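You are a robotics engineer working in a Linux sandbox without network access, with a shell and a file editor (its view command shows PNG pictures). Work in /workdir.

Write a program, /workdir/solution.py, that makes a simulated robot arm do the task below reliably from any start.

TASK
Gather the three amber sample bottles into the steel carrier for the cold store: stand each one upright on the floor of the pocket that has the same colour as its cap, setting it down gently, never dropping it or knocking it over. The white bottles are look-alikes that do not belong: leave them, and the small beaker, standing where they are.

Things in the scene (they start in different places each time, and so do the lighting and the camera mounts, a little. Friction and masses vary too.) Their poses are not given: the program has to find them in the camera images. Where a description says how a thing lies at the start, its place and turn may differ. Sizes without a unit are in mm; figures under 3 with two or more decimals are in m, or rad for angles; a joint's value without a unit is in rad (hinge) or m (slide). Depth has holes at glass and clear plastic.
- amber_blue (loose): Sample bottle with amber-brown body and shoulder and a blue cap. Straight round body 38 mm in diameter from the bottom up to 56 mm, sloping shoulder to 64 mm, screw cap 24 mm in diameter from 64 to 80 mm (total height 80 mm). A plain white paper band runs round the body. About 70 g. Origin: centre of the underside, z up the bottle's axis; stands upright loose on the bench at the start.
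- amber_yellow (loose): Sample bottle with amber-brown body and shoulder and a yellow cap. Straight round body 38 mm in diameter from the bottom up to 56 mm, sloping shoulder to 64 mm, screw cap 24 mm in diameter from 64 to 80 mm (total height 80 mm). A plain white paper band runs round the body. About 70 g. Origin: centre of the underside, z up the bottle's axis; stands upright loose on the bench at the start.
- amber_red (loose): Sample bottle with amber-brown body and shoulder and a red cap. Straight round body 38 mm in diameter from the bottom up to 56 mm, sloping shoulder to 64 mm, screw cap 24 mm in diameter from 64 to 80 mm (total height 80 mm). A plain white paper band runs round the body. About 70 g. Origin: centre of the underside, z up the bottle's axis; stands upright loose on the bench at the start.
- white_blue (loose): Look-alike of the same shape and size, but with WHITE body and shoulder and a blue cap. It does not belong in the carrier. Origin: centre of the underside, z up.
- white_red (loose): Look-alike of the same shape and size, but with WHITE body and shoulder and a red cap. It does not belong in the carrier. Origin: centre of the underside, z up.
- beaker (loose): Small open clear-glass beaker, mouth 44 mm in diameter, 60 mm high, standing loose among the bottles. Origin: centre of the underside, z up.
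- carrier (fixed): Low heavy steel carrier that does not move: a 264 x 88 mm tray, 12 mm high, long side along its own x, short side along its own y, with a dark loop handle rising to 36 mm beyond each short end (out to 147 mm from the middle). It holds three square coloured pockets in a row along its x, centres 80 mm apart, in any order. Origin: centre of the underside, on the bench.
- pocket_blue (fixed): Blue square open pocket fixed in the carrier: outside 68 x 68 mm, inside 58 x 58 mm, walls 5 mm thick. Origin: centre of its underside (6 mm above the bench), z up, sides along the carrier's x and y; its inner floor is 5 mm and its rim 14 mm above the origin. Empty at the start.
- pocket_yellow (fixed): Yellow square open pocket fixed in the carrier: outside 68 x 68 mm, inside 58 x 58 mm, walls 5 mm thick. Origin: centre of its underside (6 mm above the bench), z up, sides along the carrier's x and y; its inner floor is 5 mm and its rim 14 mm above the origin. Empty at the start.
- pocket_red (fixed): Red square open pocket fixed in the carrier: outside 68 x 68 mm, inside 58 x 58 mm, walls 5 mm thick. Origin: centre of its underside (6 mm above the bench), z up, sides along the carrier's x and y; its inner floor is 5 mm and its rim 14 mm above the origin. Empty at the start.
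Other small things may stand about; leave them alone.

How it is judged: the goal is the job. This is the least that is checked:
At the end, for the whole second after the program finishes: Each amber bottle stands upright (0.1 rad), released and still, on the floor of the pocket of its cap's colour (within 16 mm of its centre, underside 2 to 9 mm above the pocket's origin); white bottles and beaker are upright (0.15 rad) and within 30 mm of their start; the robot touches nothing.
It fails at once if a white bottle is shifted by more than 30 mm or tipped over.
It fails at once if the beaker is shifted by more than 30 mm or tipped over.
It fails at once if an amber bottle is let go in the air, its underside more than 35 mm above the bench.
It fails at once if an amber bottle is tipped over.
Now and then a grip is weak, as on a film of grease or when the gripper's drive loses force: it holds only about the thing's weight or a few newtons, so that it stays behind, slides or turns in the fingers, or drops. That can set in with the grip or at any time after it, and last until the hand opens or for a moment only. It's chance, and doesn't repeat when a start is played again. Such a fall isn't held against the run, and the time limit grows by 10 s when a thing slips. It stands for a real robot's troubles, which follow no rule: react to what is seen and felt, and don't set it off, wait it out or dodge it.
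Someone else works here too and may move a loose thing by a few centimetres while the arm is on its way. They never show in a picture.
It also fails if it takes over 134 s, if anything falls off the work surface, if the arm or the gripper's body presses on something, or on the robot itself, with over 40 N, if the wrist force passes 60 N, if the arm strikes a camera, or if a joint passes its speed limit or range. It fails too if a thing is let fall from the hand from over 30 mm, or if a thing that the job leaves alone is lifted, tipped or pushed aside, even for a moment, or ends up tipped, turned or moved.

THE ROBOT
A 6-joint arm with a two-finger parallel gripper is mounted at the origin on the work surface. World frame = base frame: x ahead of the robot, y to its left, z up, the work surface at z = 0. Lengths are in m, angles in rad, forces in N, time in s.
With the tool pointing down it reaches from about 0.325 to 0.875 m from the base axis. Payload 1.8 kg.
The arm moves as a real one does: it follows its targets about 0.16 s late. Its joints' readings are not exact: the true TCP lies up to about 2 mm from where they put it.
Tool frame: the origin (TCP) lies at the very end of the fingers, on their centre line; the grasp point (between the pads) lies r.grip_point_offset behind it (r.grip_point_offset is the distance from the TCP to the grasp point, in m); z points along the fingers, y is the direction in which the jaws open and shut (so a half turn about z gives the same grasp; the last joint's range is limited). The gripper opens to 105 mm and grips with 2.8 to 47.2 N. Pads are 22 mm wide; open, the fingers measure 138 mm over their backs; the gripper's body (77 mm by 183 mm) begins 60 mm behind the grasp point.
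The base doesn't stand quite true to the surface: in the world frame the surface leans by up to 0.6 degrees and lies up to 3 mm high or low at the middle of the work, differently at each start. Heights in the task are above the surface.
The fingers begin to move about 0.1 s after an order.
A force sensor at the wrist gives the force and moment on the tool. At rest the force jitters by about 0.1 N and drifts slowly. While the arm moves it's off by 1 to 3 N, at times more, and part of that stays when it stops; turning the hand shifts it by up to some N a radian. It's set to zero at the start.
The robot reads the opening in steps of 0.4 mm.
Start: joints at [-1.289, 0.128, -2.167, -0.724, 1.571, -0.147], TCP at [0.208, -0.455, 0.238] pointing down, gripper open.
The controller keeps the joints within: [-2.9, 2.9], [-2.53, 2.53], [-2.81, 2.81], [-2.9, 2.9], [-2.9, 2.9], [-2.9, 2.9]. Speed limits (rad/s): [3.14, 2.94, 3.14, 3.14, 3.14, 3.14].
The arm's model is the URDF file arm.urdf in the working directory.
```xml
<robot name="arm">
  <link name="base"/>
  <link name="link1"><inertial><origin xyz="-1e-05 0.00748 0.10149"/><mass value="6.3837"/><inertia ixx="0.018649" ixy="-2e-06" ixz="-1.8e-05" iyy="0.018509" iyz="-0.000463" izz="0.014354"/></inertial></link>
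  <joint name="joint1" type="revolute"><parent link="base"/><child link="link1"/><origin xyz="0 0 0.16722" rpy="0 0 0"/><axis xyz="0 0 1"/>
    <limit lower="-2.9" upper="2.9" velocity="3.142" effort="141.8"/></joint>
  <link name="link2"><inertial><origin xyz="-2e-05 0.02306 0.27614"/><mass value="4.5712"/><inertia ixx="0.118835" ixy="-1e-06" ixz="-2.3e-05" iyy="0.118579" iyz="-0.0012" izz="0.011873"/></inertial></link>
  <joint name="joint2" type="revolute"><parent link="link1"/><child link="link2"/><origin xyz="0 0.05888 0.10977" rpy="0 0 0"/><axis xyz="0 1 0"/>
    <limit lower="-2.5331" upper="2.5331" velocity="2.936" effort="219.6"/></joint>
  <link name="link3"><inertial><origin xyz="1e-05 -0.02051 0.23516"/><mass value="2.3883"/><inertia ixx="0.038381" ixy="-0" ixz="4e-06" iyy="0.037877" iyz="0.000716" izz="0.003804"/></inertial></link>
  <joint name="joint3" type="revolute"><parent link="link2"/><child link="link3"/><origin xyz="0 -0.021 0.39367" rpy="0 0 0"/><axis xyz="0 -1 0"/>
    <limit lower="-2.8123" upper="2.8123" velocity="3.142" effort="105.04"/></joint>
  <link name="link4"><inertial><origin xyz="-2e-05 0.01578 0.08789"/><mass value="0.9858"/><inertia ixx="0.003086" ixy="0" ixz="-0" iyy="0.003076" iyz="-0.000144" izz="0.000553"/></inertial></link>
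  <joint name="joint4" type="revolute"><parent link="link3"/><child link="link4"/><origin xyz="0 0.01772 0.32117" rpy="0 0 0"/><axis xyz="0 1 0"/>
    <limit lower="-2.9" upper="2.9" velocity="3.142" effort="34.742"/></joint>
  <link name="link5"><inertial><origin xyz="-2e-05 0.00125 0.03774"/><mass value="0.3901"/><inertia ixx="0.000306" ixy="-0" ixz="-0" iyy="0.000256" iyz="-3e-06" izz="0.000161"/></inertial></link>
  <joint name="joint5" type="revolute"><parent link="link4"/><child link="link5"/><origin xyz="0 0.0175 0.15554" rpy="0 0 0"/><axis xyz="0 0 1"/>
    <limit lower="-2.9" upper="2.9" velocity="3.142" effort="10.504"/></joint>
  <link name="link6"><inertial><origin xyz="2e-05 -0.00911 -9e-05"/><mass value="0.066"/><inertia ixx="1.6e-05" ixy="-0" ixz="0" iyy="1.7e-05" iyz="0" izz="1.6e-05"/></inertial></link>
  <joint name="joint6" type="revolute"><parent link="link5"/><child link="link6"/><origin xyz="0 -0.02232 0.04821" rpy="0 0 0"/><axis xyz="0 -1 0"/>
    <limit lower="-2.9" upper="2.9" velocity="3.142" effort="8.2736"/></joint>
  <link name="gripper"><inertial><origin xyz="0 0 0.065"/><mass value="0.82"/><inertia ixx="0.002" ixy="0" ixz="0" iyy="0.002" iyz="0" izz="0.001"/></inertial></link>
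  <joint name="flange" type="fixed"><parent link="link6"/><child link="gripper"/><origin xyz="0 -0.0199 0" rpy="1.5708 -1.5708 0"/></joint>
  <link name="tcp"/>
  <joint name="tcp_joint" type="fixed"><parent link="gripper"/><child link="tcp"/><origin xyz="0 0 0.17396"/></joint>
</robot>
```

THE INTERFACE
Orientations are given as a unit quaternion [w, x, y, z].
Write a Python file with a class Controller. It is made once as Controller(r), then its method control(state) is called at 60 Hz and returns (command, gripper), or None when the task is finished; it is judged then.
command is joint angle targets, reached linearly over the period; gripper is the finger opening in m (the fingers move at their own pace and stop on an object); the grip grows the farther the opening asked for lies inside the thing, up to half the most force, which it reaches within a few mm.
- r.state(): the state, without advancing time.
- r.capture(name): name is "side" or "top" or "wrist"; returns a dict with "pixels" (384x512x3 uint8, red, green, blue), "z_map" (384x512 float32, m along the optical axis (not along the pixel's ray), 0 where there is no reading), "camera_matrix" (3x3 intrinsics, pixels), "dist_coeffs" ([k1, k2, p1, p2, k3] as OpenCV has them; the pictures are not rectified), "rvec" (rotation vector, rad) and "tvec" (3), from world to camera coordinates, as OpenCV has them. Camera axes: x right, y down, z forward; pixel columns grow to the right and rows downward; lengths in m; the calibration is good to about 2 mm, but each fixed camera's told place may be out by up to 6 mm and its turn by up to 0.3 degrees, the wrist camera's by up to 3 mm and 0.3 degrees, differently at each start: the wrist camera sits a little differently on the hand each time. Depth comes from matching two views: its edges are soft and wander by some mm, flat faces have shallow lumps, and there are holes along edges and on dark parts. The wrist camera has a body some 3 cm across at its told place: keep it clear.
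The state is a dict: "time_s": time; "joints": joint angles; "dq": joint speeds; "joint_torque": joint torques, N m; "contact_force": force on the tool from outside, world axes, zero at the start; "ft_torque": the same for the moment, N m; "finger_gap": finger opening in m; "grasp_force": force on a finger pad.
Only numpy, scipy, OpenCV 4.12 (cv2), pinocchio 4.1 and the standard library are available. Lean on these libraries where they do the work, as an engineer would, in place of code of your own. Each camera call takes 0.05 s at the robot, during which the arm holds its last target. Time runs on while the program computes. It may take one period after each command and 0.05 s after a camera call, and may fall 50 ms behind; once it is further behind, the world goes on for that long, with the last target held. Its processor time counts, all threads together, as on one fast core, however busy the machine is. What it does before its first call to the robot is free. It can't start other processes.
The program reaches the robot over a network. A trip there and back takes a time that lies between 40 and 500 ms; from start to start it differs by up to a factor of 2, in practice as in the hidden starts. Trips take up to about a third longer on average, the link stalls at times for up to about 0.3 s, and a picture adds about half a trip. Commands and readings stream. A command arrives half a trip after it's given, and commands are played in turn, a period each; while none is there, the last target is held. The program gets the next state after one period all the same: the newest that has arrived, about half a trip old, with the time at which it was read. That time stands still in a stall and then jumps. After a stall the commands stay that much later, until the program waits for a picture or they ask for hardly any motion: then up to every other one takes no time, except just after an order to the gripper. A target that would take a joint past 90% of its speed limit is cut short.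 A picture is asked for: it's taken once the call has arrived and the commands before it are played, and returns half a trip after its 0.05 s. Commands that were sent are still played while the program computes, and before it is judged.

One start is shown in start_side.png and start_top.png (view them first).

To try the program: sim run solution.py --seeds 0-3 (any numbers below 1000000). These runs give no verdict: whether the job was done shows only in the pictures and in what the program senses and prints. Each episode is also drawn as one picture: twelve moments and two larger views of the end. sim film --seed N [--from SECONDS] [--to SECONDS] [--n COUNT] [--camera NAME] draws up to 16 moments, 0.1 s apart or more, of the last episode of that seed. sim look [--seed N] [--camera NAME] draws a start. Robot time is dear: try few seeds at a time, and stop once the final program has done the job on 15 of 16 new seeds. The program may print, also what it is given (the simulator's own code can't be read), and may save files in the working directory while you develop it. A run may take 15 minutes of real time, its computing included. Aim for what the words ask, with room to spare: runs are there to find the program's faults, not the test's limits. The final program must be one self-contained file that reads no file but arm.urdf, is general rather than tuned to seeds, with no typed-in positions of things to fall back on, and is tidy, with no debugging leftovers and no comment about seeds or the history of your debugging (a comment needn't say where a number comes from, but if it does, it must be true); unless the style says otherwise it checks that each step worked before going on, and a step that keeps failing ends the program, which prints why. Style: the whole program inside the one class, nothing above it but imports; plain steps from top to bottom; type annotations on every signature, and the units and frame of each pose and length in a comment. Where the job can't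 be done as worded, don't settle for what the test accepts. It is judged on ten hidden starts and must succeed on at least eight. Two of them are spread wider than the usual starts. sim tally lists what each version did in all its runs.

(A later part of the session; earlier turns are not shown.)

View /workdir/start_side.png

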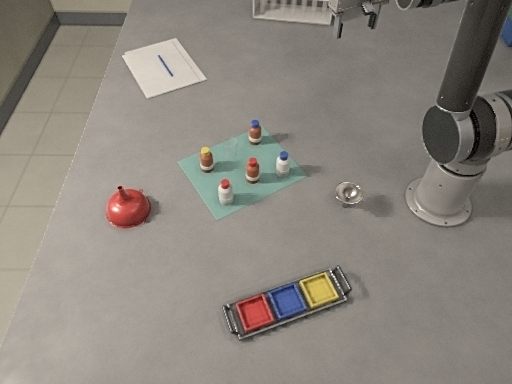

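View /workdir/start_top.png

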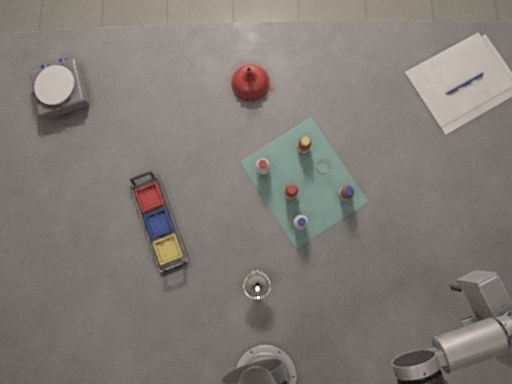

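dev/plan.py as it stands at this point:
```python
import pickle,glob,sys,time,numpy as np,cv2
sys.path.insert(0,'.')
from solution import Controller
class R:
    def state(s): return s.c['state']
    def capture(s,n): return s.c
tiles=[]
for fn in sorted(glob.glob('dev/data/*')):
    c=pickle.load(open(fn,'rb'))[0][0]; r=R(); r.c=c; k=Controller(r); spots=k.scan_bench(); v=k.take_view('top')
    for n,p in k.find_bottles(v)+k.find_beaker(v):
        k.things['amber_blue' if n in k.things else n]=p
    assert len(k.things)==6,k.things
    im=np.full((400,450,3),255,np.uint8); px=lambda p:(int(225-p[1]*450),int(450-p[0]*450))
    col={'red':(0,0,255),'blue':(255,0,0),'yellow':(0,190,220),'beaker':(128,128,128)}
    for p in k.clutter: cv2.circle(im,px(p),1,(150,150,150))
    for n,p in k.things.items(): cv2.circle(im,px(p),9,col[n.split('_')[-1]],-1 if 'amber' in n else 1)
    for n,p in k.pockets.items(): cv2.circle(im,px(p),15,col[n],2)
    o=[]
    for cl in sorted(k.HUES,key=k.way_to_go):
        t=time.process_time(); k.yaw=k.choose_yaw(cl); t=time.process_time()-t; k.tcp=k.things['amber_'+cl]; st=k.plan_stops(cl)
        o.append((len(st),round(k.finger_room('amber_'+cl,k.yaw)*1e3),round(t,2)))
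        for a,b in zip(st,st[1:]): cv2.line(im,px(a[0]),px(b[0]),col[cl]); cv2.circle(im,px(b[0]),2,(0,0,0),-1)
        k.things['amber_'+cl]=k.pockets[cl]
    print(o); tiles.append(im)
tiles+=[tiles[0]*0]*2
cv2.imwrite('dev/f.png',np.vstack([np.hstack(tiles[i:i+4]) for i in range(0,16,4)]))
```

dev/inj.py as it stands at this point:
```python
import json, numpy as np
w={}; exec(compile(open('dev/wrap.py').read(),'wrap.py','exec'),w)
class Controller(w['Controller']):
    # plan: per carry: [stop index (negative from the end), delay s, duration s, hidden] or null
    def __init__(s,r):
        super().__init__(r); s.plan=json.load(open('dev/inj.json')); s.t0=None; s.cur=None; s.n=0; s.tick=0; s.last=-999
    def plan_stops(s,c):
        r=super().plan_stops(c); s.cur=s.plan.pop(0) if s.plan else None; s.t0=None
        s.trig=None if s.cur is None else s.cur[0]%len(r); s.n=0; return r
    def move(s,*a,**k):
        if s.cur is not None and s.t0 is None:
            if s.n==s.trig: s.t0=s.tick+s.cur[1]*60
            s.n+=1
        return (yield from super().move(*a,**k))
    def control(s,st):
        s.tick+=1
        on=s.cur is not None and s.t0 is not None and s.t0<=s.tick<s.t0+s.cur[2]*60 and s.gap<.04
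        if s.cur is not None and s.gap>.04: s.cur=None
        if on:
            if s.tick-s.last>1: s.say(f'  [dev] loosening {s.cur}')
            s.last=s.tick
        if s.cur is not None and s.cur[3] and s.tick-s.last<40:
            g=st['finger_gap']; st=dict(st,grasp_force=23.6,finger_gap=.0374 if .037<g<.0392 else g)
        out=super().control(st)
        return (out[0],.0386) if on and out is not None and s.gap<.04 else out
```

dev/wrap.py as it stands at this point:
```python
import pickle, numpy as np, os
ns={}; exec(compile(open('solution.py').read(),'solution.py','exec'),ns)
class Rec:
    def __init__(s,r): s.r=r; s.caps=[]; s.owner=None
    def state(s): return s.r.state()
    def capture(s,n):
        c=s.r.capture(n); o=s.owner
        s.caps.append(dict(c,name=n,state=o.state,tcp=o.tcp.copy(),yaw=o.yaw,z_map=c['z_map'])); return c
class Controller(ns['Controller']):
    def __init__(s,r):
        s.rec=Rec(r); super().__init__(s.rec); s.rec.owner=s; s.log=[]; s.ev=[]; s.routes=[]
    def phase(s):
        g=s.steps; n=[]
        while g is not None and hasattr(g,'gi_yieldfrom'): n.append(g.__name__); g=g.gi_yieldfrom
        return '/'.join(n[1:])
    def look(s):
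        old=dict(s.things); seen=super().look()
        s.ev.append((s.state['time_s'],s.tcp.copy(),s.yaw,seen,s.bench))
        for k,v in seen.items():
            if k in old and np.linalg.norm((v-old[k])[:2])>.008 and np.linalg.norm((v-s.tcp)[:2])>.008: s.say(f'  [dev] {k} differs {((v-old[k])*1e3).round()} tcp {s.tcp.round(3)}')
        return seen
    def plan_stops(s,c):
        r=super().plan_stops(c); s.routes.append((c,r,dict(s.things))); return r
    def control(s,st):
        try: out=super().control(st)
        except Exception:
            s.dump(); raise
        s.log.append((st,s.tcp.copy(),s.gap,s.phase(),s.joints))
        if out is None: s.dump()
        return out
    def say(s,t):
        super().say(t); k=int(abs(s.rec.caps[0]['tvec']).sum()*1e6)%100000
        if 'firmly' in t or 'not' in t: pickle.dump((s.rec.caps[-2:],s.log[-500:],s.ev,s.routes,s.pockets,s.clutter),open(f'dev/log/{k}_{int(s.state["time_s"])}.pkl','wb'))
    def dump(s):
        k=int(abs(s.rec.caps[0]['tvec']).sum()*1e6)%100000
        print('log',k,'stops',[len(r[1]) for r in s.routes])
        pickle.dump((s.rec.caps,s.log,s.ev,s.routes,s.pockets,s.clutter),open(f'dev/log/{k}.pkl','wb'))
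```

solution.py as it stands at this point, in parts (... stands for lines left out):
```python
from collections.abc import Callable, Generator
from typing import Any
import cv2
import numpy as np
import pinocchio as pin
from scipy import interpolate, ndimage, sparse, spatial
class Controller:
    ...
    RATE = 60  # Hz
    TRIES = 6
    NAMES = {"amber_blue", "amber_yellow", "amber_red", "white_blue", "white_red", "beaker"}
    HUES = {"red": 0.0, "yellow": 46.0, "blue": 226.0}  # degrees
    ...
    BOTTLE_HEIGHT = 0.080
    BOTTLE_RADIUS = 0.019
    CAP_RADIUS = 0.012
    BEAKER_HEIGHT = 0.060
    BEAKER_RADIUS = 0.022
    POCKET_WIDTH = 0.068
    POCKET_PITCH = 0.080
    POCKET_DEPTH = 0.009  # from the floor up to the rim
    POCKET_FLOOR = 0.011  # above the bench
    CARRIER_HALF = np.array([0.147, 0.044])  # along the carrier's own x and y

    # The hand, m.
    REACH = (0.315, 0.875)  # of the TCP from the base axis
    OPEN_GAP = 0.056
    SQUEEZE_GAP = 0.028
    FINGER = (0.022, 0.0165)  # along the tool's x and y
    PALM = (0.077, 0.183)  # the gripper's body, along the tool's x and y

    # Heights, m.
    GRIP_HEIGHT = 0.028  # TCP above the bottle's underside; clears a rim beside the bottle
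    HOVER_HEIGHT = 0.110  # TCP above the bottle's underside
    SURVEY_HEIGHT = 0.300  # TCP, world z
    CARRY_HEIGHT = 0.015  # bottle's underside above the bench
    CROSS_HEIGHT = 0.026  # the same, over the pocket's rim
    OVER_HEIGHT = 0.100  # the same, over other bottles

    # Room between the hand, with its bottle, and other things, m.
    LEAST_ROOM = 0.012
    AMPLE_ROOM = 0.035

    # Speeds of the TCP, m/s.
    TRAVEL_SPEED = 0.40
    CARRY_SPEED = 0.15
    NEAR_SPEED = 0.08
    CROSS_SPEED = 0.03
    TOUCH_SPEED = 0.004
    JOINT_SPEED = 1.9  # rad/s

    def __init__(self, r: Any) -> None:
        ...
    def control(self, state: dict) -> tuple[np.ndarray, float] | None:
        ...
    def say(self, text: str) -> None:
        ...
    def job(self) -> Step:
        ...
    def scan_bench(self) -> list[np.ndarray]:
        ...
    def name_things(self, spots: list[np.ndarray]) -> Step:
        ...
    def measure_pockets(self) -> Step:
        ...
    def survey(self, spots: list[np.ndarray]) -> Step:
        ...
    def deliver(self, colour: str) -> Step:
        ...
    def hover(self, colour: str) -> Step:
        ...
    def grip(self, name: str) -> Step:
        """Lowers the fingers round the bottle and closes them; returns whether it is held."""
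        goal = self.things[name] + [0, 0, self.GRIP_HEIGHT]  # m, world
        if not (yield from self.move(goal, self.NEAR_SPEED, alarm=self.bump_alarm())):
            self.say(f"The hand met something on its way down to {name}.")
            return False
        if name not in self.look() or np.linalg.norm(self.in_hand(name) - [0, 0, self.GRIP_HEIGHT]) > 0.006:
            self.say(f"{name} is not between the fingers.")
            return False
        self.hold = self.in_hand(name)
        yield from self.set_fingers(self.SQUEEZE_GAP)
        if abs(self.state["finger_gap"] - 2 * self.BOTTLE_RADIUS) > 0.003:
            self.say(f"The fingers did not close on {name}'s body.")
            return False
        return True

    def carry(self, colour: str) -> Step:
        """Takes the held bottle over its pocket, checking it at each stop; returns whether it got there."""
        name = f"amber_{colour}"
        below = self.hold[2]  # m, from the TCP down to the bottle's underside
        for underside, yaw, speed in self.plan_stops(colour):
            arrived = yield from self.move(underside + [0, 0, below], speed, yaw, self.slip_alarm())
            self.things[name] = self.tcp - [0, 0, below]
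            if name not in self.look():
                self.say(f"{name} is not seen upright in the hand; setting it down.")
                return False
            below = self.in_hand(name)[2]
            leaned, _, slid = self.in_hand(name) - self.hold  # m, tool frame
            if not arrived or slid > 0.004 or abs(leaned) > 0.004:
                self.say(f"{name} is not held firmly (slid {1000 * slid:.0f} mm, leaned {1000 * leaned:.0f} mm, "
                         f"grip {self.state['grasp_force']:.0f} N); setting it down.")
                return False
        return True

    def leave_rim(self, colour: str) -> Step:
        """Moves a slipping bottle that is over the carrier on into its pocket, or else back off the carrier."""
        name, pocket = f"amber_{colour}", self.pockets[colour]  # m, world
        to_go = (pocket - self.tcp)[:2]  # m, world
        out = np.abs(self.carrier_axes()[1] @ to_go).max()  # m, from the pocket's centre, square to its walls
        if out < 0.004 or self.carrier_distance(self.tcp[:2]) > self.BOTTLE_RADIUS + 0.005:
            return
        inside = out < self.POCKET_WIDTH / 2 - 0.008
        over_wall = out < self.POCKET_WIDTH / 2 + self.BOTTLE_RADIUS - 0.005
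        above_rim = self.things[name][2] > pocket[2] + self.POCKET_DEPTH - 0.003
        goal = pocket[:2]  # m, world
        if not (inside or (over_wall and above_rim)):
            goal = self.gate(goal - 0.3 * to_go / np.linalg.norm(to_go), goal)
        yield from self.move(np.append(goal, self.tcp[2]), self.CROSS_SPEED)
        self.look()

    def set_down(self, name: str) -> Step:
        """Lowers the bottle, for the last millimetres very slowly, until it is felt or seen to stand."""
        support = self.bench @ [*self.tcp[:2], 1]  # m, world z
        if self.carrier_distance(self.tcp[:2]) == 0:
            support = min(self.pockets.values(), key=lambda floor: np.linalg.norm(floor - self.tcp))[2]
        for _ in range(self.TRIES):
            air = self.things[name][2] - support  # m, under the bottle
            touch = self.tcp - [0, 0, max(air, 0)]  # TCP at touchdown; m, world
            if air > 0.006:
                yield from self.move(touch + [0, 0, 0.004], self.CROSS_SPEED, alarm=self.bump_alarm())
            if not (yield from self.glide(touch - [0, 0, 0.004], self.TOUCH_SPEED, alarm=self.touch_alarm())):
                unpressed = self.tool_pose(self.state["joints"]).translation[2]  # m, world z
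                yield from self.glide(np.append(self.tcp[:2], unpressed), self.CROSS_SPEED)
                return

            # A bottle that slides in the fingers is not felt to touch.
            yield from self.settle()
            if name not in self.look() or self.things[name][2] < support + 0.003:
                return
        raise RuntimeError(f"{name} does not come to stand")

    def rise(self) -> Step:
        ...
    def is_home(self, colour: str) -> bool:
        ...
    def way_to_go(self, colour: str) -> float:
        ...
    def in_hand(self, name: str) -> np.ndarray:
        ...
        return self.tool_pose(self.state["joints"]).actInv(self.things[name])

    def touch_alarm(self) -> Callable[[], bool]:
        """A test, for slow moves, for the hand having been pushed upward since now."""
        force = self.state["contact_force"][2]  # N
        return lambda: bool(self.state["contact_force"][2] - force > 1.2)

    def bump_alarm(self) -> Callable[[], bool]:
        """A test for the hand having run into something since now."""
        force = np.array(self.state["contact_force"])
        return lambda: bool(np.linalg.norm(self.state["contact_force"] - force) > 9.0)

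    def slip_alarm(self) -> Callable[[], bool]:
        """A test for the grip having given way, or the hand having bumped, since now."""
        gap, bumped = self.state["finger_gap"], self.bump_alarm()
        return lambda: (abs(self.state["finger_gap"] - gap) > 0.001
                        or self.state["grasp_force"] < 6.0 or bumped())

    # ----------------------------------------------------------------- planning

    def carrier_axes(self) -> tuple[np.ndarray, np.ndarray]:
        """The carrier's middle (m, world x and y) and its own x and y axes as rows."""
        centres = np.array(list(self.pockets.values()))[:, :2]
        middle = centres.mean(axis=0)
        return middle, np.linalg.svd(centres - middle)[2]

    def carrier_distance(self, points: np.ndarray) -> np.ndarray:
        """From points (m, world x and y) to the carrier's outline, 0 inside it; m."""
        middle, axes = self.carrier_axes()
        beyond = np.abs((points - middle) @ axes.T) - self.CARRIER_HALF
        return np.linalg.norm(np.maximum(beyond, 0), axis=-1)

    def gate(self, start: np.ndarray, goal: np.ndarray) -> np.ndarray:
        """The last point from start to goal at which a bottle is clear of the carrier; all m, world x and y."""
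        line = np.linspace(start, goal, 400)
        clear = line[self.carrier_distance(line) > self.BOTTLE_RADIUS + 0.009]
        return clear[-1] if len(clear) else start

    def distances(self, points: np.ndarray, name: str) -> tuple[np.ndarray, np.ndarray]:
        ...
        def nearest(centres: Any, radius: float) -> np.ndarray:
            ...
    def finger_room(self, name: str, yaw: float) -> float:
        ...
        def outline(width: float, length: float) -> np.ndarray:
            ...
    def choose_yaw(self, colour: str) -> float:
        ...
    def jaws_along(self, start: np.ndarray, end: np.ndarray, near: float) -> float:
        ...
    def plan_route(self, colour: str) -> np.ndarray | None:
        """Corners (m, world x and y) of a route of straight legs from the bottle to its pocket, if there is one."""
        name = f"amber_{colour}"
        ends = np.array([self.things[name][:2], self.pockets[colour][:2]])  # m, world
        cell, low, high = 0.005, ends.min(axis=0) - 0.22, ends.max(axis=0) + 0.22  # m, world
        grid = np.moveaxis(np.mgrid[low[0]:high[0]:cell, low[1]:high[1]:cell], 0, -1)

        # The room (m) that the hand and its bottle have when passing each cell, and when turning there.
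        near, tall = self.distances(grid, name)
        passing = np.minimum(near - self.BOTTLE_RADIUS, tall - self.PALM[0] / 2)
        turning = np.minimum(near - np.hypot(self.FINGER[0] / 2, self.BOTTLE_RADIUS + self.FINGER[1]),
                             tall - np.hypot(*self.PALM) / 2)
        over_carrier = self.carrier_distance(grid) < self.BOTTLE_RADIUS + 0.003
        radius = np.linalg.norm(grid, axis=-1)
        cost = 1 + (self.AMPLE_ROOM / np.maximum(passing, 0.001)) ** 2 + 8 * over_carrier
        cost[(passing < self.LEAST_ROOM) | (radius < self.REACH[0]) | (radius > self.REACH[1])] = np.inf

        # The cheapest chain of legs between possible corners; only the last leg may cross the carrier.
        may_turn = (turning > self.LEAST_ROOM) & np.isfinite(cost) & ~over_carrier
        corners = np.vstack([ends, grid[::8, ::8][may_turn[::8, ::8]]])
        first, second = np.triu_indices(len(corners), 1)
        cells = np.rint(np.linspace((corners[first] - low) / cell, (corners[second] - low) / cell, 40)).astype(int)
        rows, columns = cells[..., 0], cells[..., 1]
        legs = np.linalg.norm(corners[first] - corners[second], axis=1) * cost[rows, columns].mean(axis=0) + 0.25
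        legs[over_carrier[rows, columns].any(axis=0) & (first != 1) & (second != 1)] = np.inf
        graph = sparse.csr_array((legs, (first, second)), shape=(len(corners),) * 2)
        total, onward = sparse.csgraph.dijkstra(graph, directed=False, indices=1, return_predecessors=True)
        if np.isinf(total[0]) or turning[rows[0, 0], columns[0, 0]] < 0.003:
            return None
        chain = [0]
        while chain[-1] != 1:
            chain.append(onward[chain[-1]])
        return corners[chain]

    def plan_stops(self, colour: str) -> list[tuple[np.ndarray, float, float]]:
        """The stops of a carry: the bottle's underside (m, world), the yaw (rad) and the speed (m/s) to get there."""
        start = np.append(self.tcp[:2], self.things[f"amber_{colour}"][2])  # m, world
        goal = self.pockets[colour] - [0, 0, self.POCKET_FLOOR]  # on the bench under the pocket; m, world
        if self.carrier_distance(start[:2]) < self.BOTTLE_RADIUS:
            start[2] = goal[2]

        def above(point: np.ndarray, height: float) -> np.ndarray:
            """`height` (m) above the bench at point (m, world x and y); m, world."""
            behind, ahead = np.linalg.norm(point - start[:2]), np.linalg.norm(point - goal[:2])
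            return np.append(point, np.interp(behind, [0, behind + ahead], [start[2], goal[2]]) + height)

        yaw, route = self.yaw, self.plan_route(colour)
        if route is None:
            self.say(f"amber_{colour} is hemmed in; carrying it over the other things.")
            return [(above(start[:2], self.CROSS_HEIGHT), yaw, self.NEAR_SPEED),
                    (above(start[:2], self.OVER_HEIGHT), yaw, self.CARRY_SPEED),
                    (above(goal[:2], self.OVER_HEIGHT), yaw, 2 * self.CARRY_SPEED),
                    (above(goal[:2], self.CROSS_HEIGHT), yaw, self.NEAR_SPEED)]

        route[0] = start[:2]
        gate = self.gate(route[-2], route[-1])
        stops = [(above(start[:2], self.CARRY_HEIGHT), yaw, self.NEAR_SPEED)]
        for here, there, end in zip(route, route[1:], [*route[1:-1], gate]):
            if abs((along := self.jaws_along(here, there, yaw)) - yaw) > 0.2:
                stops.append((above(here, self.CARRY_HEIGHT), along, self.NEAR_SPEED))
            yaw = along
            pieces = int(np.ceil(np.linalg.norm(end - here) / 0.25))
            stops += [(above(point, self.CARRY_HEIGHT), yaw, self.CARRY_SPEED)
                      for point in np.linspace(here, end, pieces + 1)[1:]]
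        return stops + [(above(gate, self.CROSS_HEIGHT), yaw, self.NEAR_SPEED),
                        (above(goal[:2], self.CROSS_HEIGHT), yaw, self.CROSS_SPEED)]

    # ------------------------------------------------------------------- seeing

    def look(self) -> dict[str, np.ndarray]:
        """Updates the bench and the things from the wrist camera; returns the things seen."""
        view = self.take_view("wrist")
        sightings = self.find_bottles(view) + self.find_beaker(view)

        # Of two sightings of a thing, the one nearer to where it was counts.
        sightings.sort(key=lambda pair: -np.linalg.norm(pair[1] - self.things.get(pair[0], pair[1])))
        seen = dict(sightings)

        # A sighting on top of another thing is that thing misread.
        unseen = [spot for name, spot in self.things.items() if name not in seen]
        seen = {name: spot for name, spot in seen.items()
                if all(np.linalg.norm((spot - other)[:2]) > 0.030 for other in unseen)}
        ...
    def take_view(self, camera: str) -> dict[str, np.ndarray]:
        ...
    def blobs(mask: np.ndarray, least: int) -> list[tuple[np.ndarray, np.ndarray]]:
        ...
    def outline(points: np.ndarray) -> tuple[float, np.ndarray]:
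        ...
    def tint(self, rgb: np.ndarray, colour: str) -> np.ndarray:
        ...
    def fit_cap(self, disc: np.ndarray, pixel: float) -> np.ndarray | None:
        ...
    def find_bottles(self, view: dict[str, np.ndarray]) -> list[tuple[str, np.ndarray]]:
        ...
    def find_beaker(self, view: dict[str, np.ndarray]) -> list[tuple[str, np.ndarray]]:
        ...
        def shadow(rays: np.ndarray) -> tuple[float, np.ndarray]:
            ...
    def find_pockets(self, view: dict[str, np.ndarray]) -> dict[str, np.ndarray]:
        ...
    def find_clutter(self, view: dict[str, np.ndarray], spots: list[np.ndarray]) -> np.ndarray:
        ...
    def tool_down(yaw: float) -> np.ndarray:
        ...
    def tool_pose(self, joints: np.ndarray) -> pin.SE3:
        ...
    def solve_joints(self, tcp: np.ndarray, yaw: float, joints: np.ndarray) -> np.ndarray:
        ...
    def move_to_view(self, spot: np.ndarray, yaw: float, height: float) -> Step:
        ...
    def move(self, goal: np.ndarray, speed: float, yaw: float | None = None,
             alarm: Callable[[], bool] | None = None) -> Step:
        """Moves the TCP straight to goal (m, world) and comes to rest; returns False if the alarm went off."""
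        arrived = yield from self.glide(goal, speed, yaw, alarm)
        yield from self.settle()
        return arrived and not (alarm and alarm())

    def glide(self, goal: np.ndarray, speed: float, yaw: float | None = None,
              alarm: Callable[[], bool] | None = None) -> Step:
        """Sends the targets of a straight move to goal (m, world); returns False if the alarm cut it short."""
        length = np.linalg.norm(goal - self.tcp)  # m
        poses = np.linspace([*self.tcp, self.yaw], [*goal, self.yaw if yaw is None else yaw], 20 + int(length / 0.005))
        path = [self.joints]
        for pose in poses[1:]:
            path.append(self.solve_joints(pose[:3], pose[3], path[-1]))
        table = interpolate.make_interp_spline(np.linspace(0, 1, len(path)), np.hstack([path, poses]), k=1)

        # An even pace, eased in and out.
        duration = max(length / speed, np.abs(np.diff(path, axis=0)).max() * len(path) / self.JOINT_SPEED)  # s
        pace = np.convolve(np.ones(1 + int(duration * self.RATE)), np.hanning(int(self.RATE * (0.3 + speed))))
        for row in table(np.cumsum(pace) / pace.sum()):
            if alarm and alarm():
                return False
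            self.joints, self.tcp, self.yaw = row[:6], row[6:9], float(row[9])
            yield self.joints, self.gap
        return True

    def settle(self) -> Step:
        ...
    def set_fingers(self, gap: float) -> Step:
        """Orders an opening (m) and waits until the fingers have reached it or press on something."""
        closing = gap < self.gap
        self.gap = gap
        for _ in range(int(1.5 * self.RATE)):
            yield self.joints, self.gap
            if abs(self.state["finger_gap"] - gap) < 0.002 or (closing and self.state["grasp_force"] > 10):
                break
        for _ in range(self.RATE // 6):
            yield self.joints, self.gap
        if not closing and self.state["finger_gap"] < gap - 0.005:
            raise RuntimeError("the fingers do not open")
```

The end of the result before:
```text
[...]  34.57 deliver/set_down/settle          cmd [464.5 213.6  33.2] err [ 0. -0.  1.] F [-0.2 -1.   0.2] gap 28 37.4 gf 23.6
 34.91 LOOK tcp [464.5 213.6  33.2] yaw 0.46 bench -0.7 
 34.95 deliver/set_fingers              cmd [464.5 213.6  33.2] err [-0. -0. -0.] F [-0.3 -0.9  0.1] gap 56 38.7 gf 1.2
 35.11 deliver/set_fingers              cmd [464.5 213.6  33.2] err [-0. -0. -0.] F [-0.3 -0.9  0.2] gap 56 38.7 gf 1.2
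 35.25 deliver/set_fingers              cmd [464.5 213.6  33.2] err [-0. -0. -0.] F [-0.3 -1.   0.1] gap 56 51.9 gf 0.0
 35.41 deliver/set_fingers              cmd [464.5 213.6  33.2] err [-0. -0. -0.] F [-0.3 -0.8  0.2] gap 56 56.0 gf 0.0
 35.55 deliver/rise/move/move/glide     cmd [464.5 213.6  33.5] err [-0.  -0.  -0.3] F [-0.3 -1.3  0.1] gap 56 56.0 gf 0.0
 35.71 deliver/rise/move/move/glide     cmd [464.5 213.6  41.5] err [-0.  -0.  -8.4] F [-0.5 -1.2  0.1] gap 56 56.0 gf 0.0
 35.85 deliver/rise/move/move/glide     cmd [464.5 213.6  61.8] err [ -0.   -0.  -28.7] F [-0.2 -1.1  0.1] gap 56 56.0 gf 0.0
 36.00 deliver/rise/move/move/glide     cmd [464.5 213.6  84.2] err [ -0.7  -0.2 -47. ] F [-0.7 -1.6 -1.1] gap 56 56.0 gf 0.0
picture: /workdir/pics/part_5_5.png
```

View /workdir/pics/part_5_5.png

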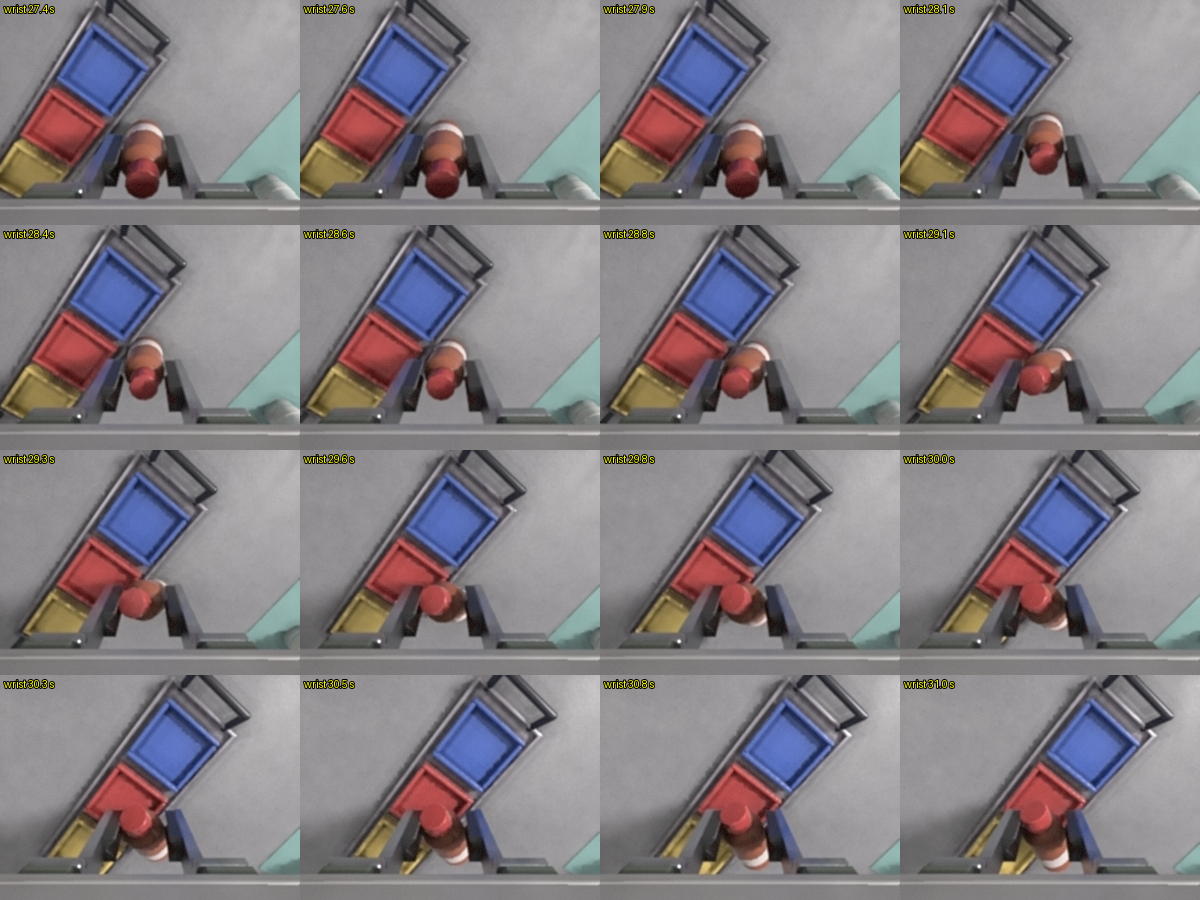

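```bash
cd /workdir; cat > dev/n.py <<'E'
import pickle,glob,numpy as np,itertools,collections
res=collections.defaultdict(list)
for fn in sorted(glob.glob('dev/log/*[0-9][0-9][0-9].pkl')):
    if any(x in fn for x in('57192','35669')):continue
    log=pickle.load(open(fn,'rb'))[1]; runs=[]
    for ph,g in itertools.groupby(log,key=lambda e:e[3]): runs.append((ph,list(g)))
    for (ph,g),(p2,g2) in zip(runs,runs[1:]):
        if 'glide' in ph and ('carry' in ph or 'grip' in ph or 'set_down/move' in ph) and len(g)>5:
            v=max(np.linalg.norm(a[1]-b[1])*60 for a,b in zip(g,g[1:])); F=np.array([e[0]['contact_force'] for e in g+g2[-1:]])
            res[ph.split('/')[1],round(v,2)].append(np.linalg.norm(F-F[0],axis=1).max())
for k,v in sorted(res.items()): print(k,len(v),np.sort(v)[-5:].round(1))
E
python3 dev/n.py
```

```text
('carry', np.float64(0.0)) 14 [2.6 2.6 2.8 3.  3.6]
('carry', np.float64(0.03)) 22 [1.5 1.7 1.7 1.8 1.9]
('carry', np.float64(0.06)) 7 [1.8 1.9 1.9 2.1 2.2]
('carry', np.float64(0.07)) 17 [1.9 2.  2.1 2.2 2.5]
('carry', np.float64(0.12)) 2 [1.9 2.6]
('carry', np.float64(0.15)) 51 [3.1 3.2 3.3 3.4 3.6]
('grip', np.float64(0.03)) 1 [0.7]
('grip', np.float64(0.08)) 21 [2.1 2.1 2.2 2.2 2.2]
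('set_down', np.float64(0.03)) 21 [1.3 1.4 1.5 1.6 1.7]
```

```bash
cd /workdir; python3 - <<'E'
exec(open('dev/ed.py').read())
rep('    def bump_alarm','    # ----------------------------------------------------------------- planning','''    def bump_alarm(self, speed: float) -> Callable[[], bool]:
        """A test for the hand having run into something since now, when moving at this speed (m/s)."""
        force = np.array(self.state["contact_force"])  # N, world
        limit = 3.0 if speed <= self.CROSS_SPEED else 7.0  # N; the sensor errs more at speed
        return lambda: bool(np.linalg.norm(self.state["contact_force"] - force) > limit)

    def slip_alarm(self, speed: float) -> Callable[[], bool]:
        """A test for the grip having given way, or for a bump at this speed (m/s), since now."""
        gap, bumped = self.state["finger_gap"], self.bump_alarm(speed)
        return lambda: (abs(self.state["finger_gap"] - gap) > 0.001
                        or self.state["grasp_force"] < self.FIRM_GRIP or bumped())

''')
sub('self.NEAR_SPEED, alarm=self.bump_alarm()','self.NEAR_SPEED, alarm=self.bump_alarm(self.NEAR_SPEED)')
sub('''self.CROSS_SPEED, alarm=self.bump_alarm())''','''self.CROSS_SPEED,
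                                     alarm=self.bump_alarm(self.CROSS_SPEED))''')
sub('self.slip_alarm())','self.slip_alarm(speed))')
sub('self.state["grasp_force"] > 10','self.state["grasp_force"] > self.FIRM_GRIP')
sub('''    FINGER = (''','''    FIRM_GRIP = 10.0  # N
    FINGER = (''')
sub('+ 8 * over_carrier','+ 25 * over_carrier')
rep('        to_go = (pocket - self.tcp)[:2]','        yield from self.move(np.append(goal, self.tcp[2])','''        out = self.pocket_distance(self.tcp[:2], colour)  # m
        if out < 0.004 or self.carrier_distance(self.tcp[:2]) > self.BOTTLE_RADIUS + 0.005:
            return
        inside = out < self.POCKET_WIDTH / 2 - 0.008
        over_wall = out < self.POCKET_WIDTH / 2 + self.BOTTLE_RADIUS - 0.003
        above_rim = name in self.look() and self.things[name][2] > pocket[2] + self.POCKET_DEPTH - 0.003
        goal = pocket[:2]  # m, world
        if not (inside or (over_wall and above_rim)):
            goal = self.gate(goal + (self.tcp[:2] - goal) * 0.2 / out, goal)
''')
sub('''    def gate(self''','''    def pocket_distance(self, point: np.ndarray, colour: str) -> float:
        """From the pocket's centre to a point (m, world x and y), measured square to its walls; m."""
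        return float(np.abs(self.carrier_axes()[1] @ (point - self.pockets[colour][:2])).max())

    def gate(self''')
sub('''        return stops + [(above(gate, self.CROSS_HEIGHT), yaw, self.NEAR_SPEED),
                        (above(goal[:2], self.CROSS_HEIGHT), yaw, self.CROSS_SPEED)]''','''        stops.append((above(gate, self.CROSS_HEIGHT), yaw, self.NEAR_SPEED))

        # A stop just over the pocket's wall, before a bottle that has dropped would be pushed over.
        wall, out = self.POCKET_WIDTH / 2 + self.BOTTLE_RADIUS - 0.005, self.pocket_distance(gate, colour)  # m
        if out > wall:
            edge = goal[:2] + (gate - goal[:2]) * wall / out  # m, world
            stops.append((above(edge, self.CROSS_HEIGHT), yaw, self.CROSS_SPEED))
        return stops + [(above(goal[:2], self.CROSS_HEIGHT), yaw, self.CROSS_SPEED)]''')
save()
E
python3 dev/plan.py
echo '[[-2,0.15,99,true],[-1,0.0,99,true],null,[1,0.3,99,true],[-2,0.55,0.05,true],null]' > dev/inj.json; sim run dev/inj.py --seeds 5
```

```text
[(5, 58, 0.06), (7, 95, 0.06), (5, 54, 0.07)]
[(8, 52, 0.06), (9, 44, 0.07), (7, 29, 0.06)]
[(6, 39, 0.08), (8, 49, 0.07), (8, 65, 0.07)]
[(6, 60, 0.07), (8, 53, 0.07), (10, 54, 0.1)]
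[(7, 32, 0.06), (6, 55, 0.06), (10, 82, 0.1)]
[(7, 41, 0.06), (5, 61, 0.06), (8, 49, 0.06)]
[(7, 48, 0.07), (8, 48, 0.07), (8, 53, 0.07)]
[(7, 61, 0.06), (12, 34, 0.06), (8, 85, 0.07)]
[(5, 46, 0.05), (8, 43, 0.05), (7, 41, 0.06)]
[(8, 60, 0.07), (8, 57, 0.07), (8, 45, 0.08)]
[(8, 40, 0.09), (8, 16, 0.08), (7, 51, 0.08)]
[(8, 50, 0.07), (8, 41, 0.07), (9, 96, 0.08)]
[(7, 47, 0.05), (8, 43, 0.06), (6, 35, 0.06)]
[(8, 60, 0.07), (8, 40, 0.07), (9, 59, 0.1)]
seed 5: stopped at 123.45 s: the program stopped with an error, or used up its computing time (123.45 s, 0.55 s of it while the program computed)
  peaks (forces smoothed over 0.04 s; joint_speed as a share of its limit): {'wrist_N': 24.94, 'joint_speed': 0.58}
  printed:
    Traceback (most recent call last):
      File "/workdir/dev/inj.py", line 24, in control
        out=super().control(st)
      File "wrap.py", line 29, in control
      File "wrap.py", line 37, in dump
    OSError: [Errno 27] File too large
      21.9 s    [dev] loosening [-2, 0.15, 99, True]
      22.9 s  amber_red is not held firmly (slid 25 mm, leaned 1 mm, grip 1 N); setting it down.
      28.8 s  amber_red is not held firmly (slid 0 mm, leaned -1 mm, grip 5 N); setting it down.
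      45.8 s  amber_red stands in its pocket, 1 mm off centre.
      54.6 s    [dev] loosening [1, 0.3, 99, True]
      57.0 s  amber_blue is not held firmly (slid 15 mm, leaned -0 mm, grip 0 N); setting it down.
      68.7 s    [dev] loosening [-2, 0.55, 0.05, True]
      70.3 s  amber_blue is not held firmly (slid 13 mm, leaned 1 mm, grip 24 N); setting it down.
      89.2 s  amber_blue stands in its pocket, 1 mm off centre.
     121.5 s  amber_yellow stands in its pocket, 1 mm off centre.
     123.4 s  All three amber bottles stand in their pockets.
    log 35669 stops [7, 4, 5, 9, 7, 4, 11]
seed 5 drawn, picture: /workdir/pics/film_32_5.png
1 run
```

```bash
cd /workdir; rm dev/log/*; python3 - <<'E'
exec(open('dev/ed.py').read())
rep('        for underside, yaw, speed in self.plan_stops','            self.things[name] = self.tcp','''        for underside, yaw, speed, check in self.plan_carry(colour):
            alarm = self.slip_alarm(speed)
            firm = yield from self.glide(underside + [0, 0, below], speed, yaw, alarm)
            if firm and not check:
                continue
            yield from self.settle()
            firm = firm and not alarm()
''')
sub('if not arrived or slid > 0.004','if not firm or slid > 0.004')
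sub('checking it at each stop;','checking it on the way;')
rep('    def plan_stops','        start = np.append(self.tcp[:2]','''    def plan_carry(self, colour: str) -> list[tuple[np.ndarray, float, float, bool]]:
        """A carry's moves: bottle's underside (m, world), yaw (rad), speed (m/s), whether to stop and look."""
''')
rep('        yaw, route = self.yaw, self.plan_route(colour)','    # ------------------------------------------------------------------- seeing','''        yaw, route = self.yaw, self.plan_route(colour)
        if route is None:
            self.say(f"amber_{colour} is hemmed in; carrying it over the other things.")
            return [(above(start[:2], self.CARRY_HEIGHT), yaw, self.NEAR_SPEED, True),
                    (above(start[:2], self.OVER_HEIGHT), yaw, self.CARRY_SPEED, False),
                    (above(goal[:2], self.OVER_HEIGHT), yaw, self.CARRY_SPEED, True),
                    (above(goal[:2], self.CROSS_HEIGHT), yaw, self.NEAR_SPEED, True)]

        # Up to the gate: at each corner turn the jaws along the next leg, and look every so often.
        route[0] = start[:2]
        gate = self.gate(route[-2], route[-1])  # m, world
        moves = []
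        for here, there, end in zip(route, route[1:], [*route[1:-1], gate]):
            yaw = self.jaws_along(here, there, yaw)
            if not moves:
                moves.append((above(here, self.CARRY_HEIGHT), self.yaw, self.NEAR_SPEED, True))
            if abs(yaw - moves[-1][1]) > 0.2 or len(moves) > 1:
                moves.append((above(here, self.CARRY_HEIGHT), yaw, self.NEAR_SPEED, True))
            pieces = 1 + int(np.linalg.norm(end - here) / 0.35)
            moves += [(above(point, self.CARRY_HEIGHT), yaw, self.CARRY_SPEED, count < pieces)
                      for count, point in enumerate(np.linspace(here, end, pieces + 1)[1:], start=1)]
        moves.append((above(gate, self.CROSS_HEIGHT), yaw, self.NEAR_SPEED, True))

        # Look again just over the pocket's wall, before a bottle that has dropped would be pushed over.
        wall, out = self.POCKET_WIDTH / 2 + self.BOTTLE_RADIUS - 0.005, self.pocket_distance(gate, colour)  # m
        if out > wall:
            edge = goal[:2] + (gate - goal[:2]) * wall / out  # m, world
            moves.append((above(edge, self.CROSS_HEIGHT), yaw, self.CROSS_SPEED, True))
        return moves + [(above(goal[:2], self.CROSS_HEIGHT), yaw, self.CROSS_SPEED, True)]

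''')
sub('''        moves = []
        for here''','''        moves = [(above(start[:2], self.CARRY_HEIGHT), yaw, self.NEAR_SPEED, True)]
        for here''')
sub('''            if not moves:
                moves.append((above(here, self.CARRY_HEIGHT), self.yaw, self.NEAR_SPEED, True))
            if abs(yaw - moves[-1][1]) > 0.2 or len(moves) > 1:''','''            if len(moves) > 1 or abs(yaw - self.yaw) > 0.2:''')
sub('CARRY_SPEED = 0.15','CARRY_SPEED = 0.17')
sub('.mean(axis=0) + 0.25','.mean(axis=0) + 0.35')
save()
s=open('dev/wrap.py').read().replace('plan_stops','plan_carry').replace('pickle.dump((s.rec.caps,s.log','pickle.dump((s.rec.caps[:5],s.log')
open('dev/wrap.py','w').write(s)
s=open('dev/inj.py').read().replace('plan_stops','plan_carry').replace('def move(','def glide(').replace('super().move(','super().glide(')
open('dev/inj.py','w').write(s)
E
sed -i 's/plan_stops/plan_carry/' dev/plan.py; sim run dev/wrap.py --seeds 13-18 | grep -v -e drawn -e printed
```

```text
seed 13: ran (93.3 s, 0.72 s of it while the program computed)
  peaks (forces smoothed over 0.04 s; joint_speed as a share of its limit): {'wrist_N': 10.17, 'joint_speed': 0.58}
      35.0 s  amber_blue stands in its pocket, 1 mm off centre.
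      63.5 s  amber_yellow stands in its pocket, 2 mm off centre.
      89.9 s  amber_red stands in its pocket, 2 mm off centre.
      91.8 s  All three amber bottles stand in their pockets.
    log 73783 stops [8, 8, 6]
seed 14: ran (49.73 s, 0.52 s of it while the program computed)
  peaks (forces smoothed over 0.04 s; joint_speed as a share of its limit): {'wrist_N': 8.47, 'joint_speed': 0.59}
      16.5 s  amber_yellow is not held firmly (slid 8 mm, leaned -0 mm, grip 24 N); setting it down.
      38.4 s  amber_yellow stands in its pocket, 0 mm off centre.
      48.2 s  Stopped: the arm cannot reach [ 0.33  -0.12   0.043].
    log 59498 stops [7, 8, 10]
seed 15: ran (88.23 s, 0.69 s of it while the program computed)
  peaks (forces smoothed over 0.04 s; joint_speed as a share of its limit): {'wrist_N': 11.37, 'joint_speed': 0.59}
      14.7 s  amber_blue is not held firmly (slid 0 mm, leaned 0 mm, grip 5 N); setting it down.
      33.1 s  amber_blue stands in its pocket, 2 mm off centre.
      57.4 s  amber_yellow stands in its pocket, 3 mm off centre.
      84.8 s  amber_red stands in its pocket, 3 mm off centre.
      86.7 s  All three amber bottles stand in their pockets.
    log 45291 stops [5, 5, 7, 9]
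seed 16: ran (80.37 s, 0.64 s of it while the program computed)
  peaks (forces smoothed over 0.04 s; joint_speed as a share of its limit): {'wrist_N': 8.76, 'joint_speed': 0.58}
      28.1 s  amber_red stands in its pocket, 2 mm off centre.
      51.9 s  amber_yellow stands in its pocket, 1 mm off centre.
      76.9 s  amber_blue stands in its pocket, 2 mm off centre.
      78.9 s  All three amber bottles stand in their pockets.
    log 71203 stops [5, 7, 8]
seed 17: ran (78.32 s, 0.69 s of it while the program computed)
  peaks (forces smoothed over 0.04 s; joint_speed as a share of its limit): {'wrist_N': 9.62, 'joint_speed': 0.58}
      27.2 s  amber_red stands in its pocket, 1 mm off centre.
      51.4 s  amber_blue stands in its pocket, 0 mm off centre.
      75.2 s  amber_yellow stands in its pocket, 1 mm off centre.
      76.8 s  All three amber bottles stand in their pockets.
    log 47034 stops [5, 7, 8]
seed 18: ran (92.28 s, 0.64 s of it while the program computed)
  peaks (forces smoothed over 0.04 s; joint_speed as a share of its limit): {'wrist_N': 12.09, 'joint_speed': 0.59}
      15.9 s  amber_red is not held firmly (slid 1 mm, leaned -1 mm, grip 24 N); setting it down.
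      38.2 s  amber_red stands in its pocket, 1 mm off centre.
      61.8 s  amber_yellow stands in its pocket, 1 mm off centre.
      88.8 s  amber_blue stands in its pocket, 1 mm off centre.
      90.8 s  All three amber bottles stand in their pockets.
    log 41208 stops [9, 9, 7, 8]
6 run
```

```bash
cd /workdir; cat > dev/k.py <<'E'
import pickle,sys,numpy as np
sys.path.insert(0,'.')
from solution import Controller
np.set_printoptions(precision=2,suppress=True,linewidth=200)
caps,log,ev,routes,pockets,cl=pickle.load(open('dev/log/59498.pkl','rb'))
print(log[-1][4]); [print(m) for m in routes[-1][1]]; print(routes[-1][2])
class R:
    def state(s): return log[0][0]
k=Controller(R()); k.model.upperPositionLimit=np.full(6,9.)
for z in (.025,.12,.3):
  for rs in (np.arange(.5,.27,-.0125),np.arange(.5,.93,.0125)):
    q=np.array([0,.5,-2,-1,1.57,0])
    for r in rs:
        try: q=k.solve_joints(np.array([r,0,z]),0,q)
        except RuntimeError: print('no',r); break
        if r<.36 or r>.84: print(z,round(r,3),q)
E
python3 dev/k.py
```

```text
[-0.73  0.7  -2.31 -1.44  1.57 -1.24]
(array([ 0.42, -0.28,  0.02]), 0.9505468408120752, 0.08, True)
(array([ 0.42, -0.28,  0.02]), 0.5095623522806605, 0.08, True)
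(array([ 0.32, -0.1 ,  0.01]), 0.5095623522806605, 0.17, False)
(array([ 0.32, -0.1 ,  0.01]), 1.8925468811915387, 0.08, True)
(array([ 0.56, -0.02,  0.01]), 1.8925468811915387, 0.17, False)
(array([ 0.56, -0.02,  0.01]), 0.5047541702332876, 0.08, True)
(array([0.54, 0.01, 0.01]), 0.5047541702332876, 0.17, False)
(array([0.54, 0.01, 0.03]), 0.5047541702332876, 0.08, True)
(array([0.53, 0.03, 0.03]), 0.5047541702332876, 0.03, True)
(array([0.51, 0.07, 0.02]), 0.5047541702332876, 0.03, True)
{'amber_yellow': array([0.58, 0.1 , 0.01]), 'white_red': array([ 0.58, -0.11, -0.  ]), 'amber_blue': array([ 0.5 , -0.26,  0.  ]), 'white_blue': array([ 0.5 , -0.12, -0.  ]), 'amber_red': array([ 0.42, -0.28,  0.  ]), 'beaker': array([ 0.41, -0.15,  0.  ])}
0.025 0.35 [-0.21  0.95 -2.79 -2.17  1.57 -0.21]
0.025 0.337 [-0.22  1.01 -2.83 -2.27  1.57 -0.22]
0.025 0.325 [-0.23  1.09 -2.88 -2.4   1.57 -0.23]
0.025 0.312 [-0.24  1.2  -2.92 -2.55  1.57 -0.24]
0.025 0.3 [-0.25  1.35 -2.97 -2.75  1.57 -0.25]
0.025 0.287 [-0.26  1.58 -3.03 -3.04  1.57 -0.26]
no 0.2749999999999998
0.025 0.85 [-0.09  1.22 -0.9  -0.56  1.57 -0.09]
0.025 0.862 [-0.08  1.26 -0.82 -0.51  1.57 -0.08]
0.025 0.875 [-0.08  1.3  -0.72 -0.45  1.57 -0.08]
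0.025 0.887 [-0.08  1.35 -0.61 -0.39  1.57 -0.08]
0.025 0.9 [-0.08  1.41 -0.48 -0.32  1.57 -0.08]
0.025 0.912 [-0.08  1.49 -0.3  -0.22  1.57 -0.08]
no 0.9249999999999985
0.12 0.35 [-0.21  0.28 -2.77 -1.47  1.57 -0.21]
0.12 0.337 [-0.22  0.27 -2.81 -1.5   1.57 -0.22]
0.12 0.325 [-0.23  0.26 -2.85 -1.54  1.57 -0.23]
0.12 0.312 [-0.24  0.26 -2.89 -1.58  1.57 -0.24]
0.12 0.3 [-0.25  0.26 -2.93 -1.62  1.57 -0.25]
0.12 0.287 [-0.26  0.28 -2.97 -1.68  1.57 -0.26]
0.12 0.275 [-0.27  0.31 -3.02 -1.75  1.57 -0.27]
0.12 0.85 [-0.09  1.08 -0.89 -0.4   1.57 -0.09]
0.12 0.862 [-0.08  1.12 -0.81 -0.36  1.57 -0.08]
0.12 0.875 [-0.08  1.17 -0.71 -0.3   1.57 -0.08]
0.12 0.887 [-0.08  1.22 -0.6  -0.24  1.57 -0.08]
0.12 0.9 [-0.08  1.28 -0.47 -0.17  1.57 -0.08]
0.12 0.912 [-0.08  1.36 -0.27 -0.07  1.57 -0.08]
no 0.9249999999999985
0.3 0.35 [-0.21 -0.42 -2.37 -0.39  1.57 -0.21]
0.3 0.337 [-0.22 -0.46 -2.39 -0.36  1.57 -0.22]
0.3 0.325 [-0.23 -0.51 -2.41 -0.33  1.57 -0.23]
0.3 0.312 [-0.24 -0.55 -2.43 -0.3   1.57 -0.24]
0.3 0.3 [-0.25 -0.6  -2.44 -0.27  1.57 -0.25]
0.3 0.287 [-0.26 -0.65 -2.45 -0.23  1.57 -0.26]
0.3 0.275 [-0.27 -0.7  -2.46 -0.19  1.57 -0.27]
0.3 0.85 [-0.09  0.96 -0.57  0.04  1.57 -0.09]
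0.3 0.862 [-0.08  1.02 -0.44  0.11  1.57 -0.08]
0.3 0.875 [-0.08  1.12 -0.24  0.21  1.57 -0.08]
no 0.8874999999999986
```

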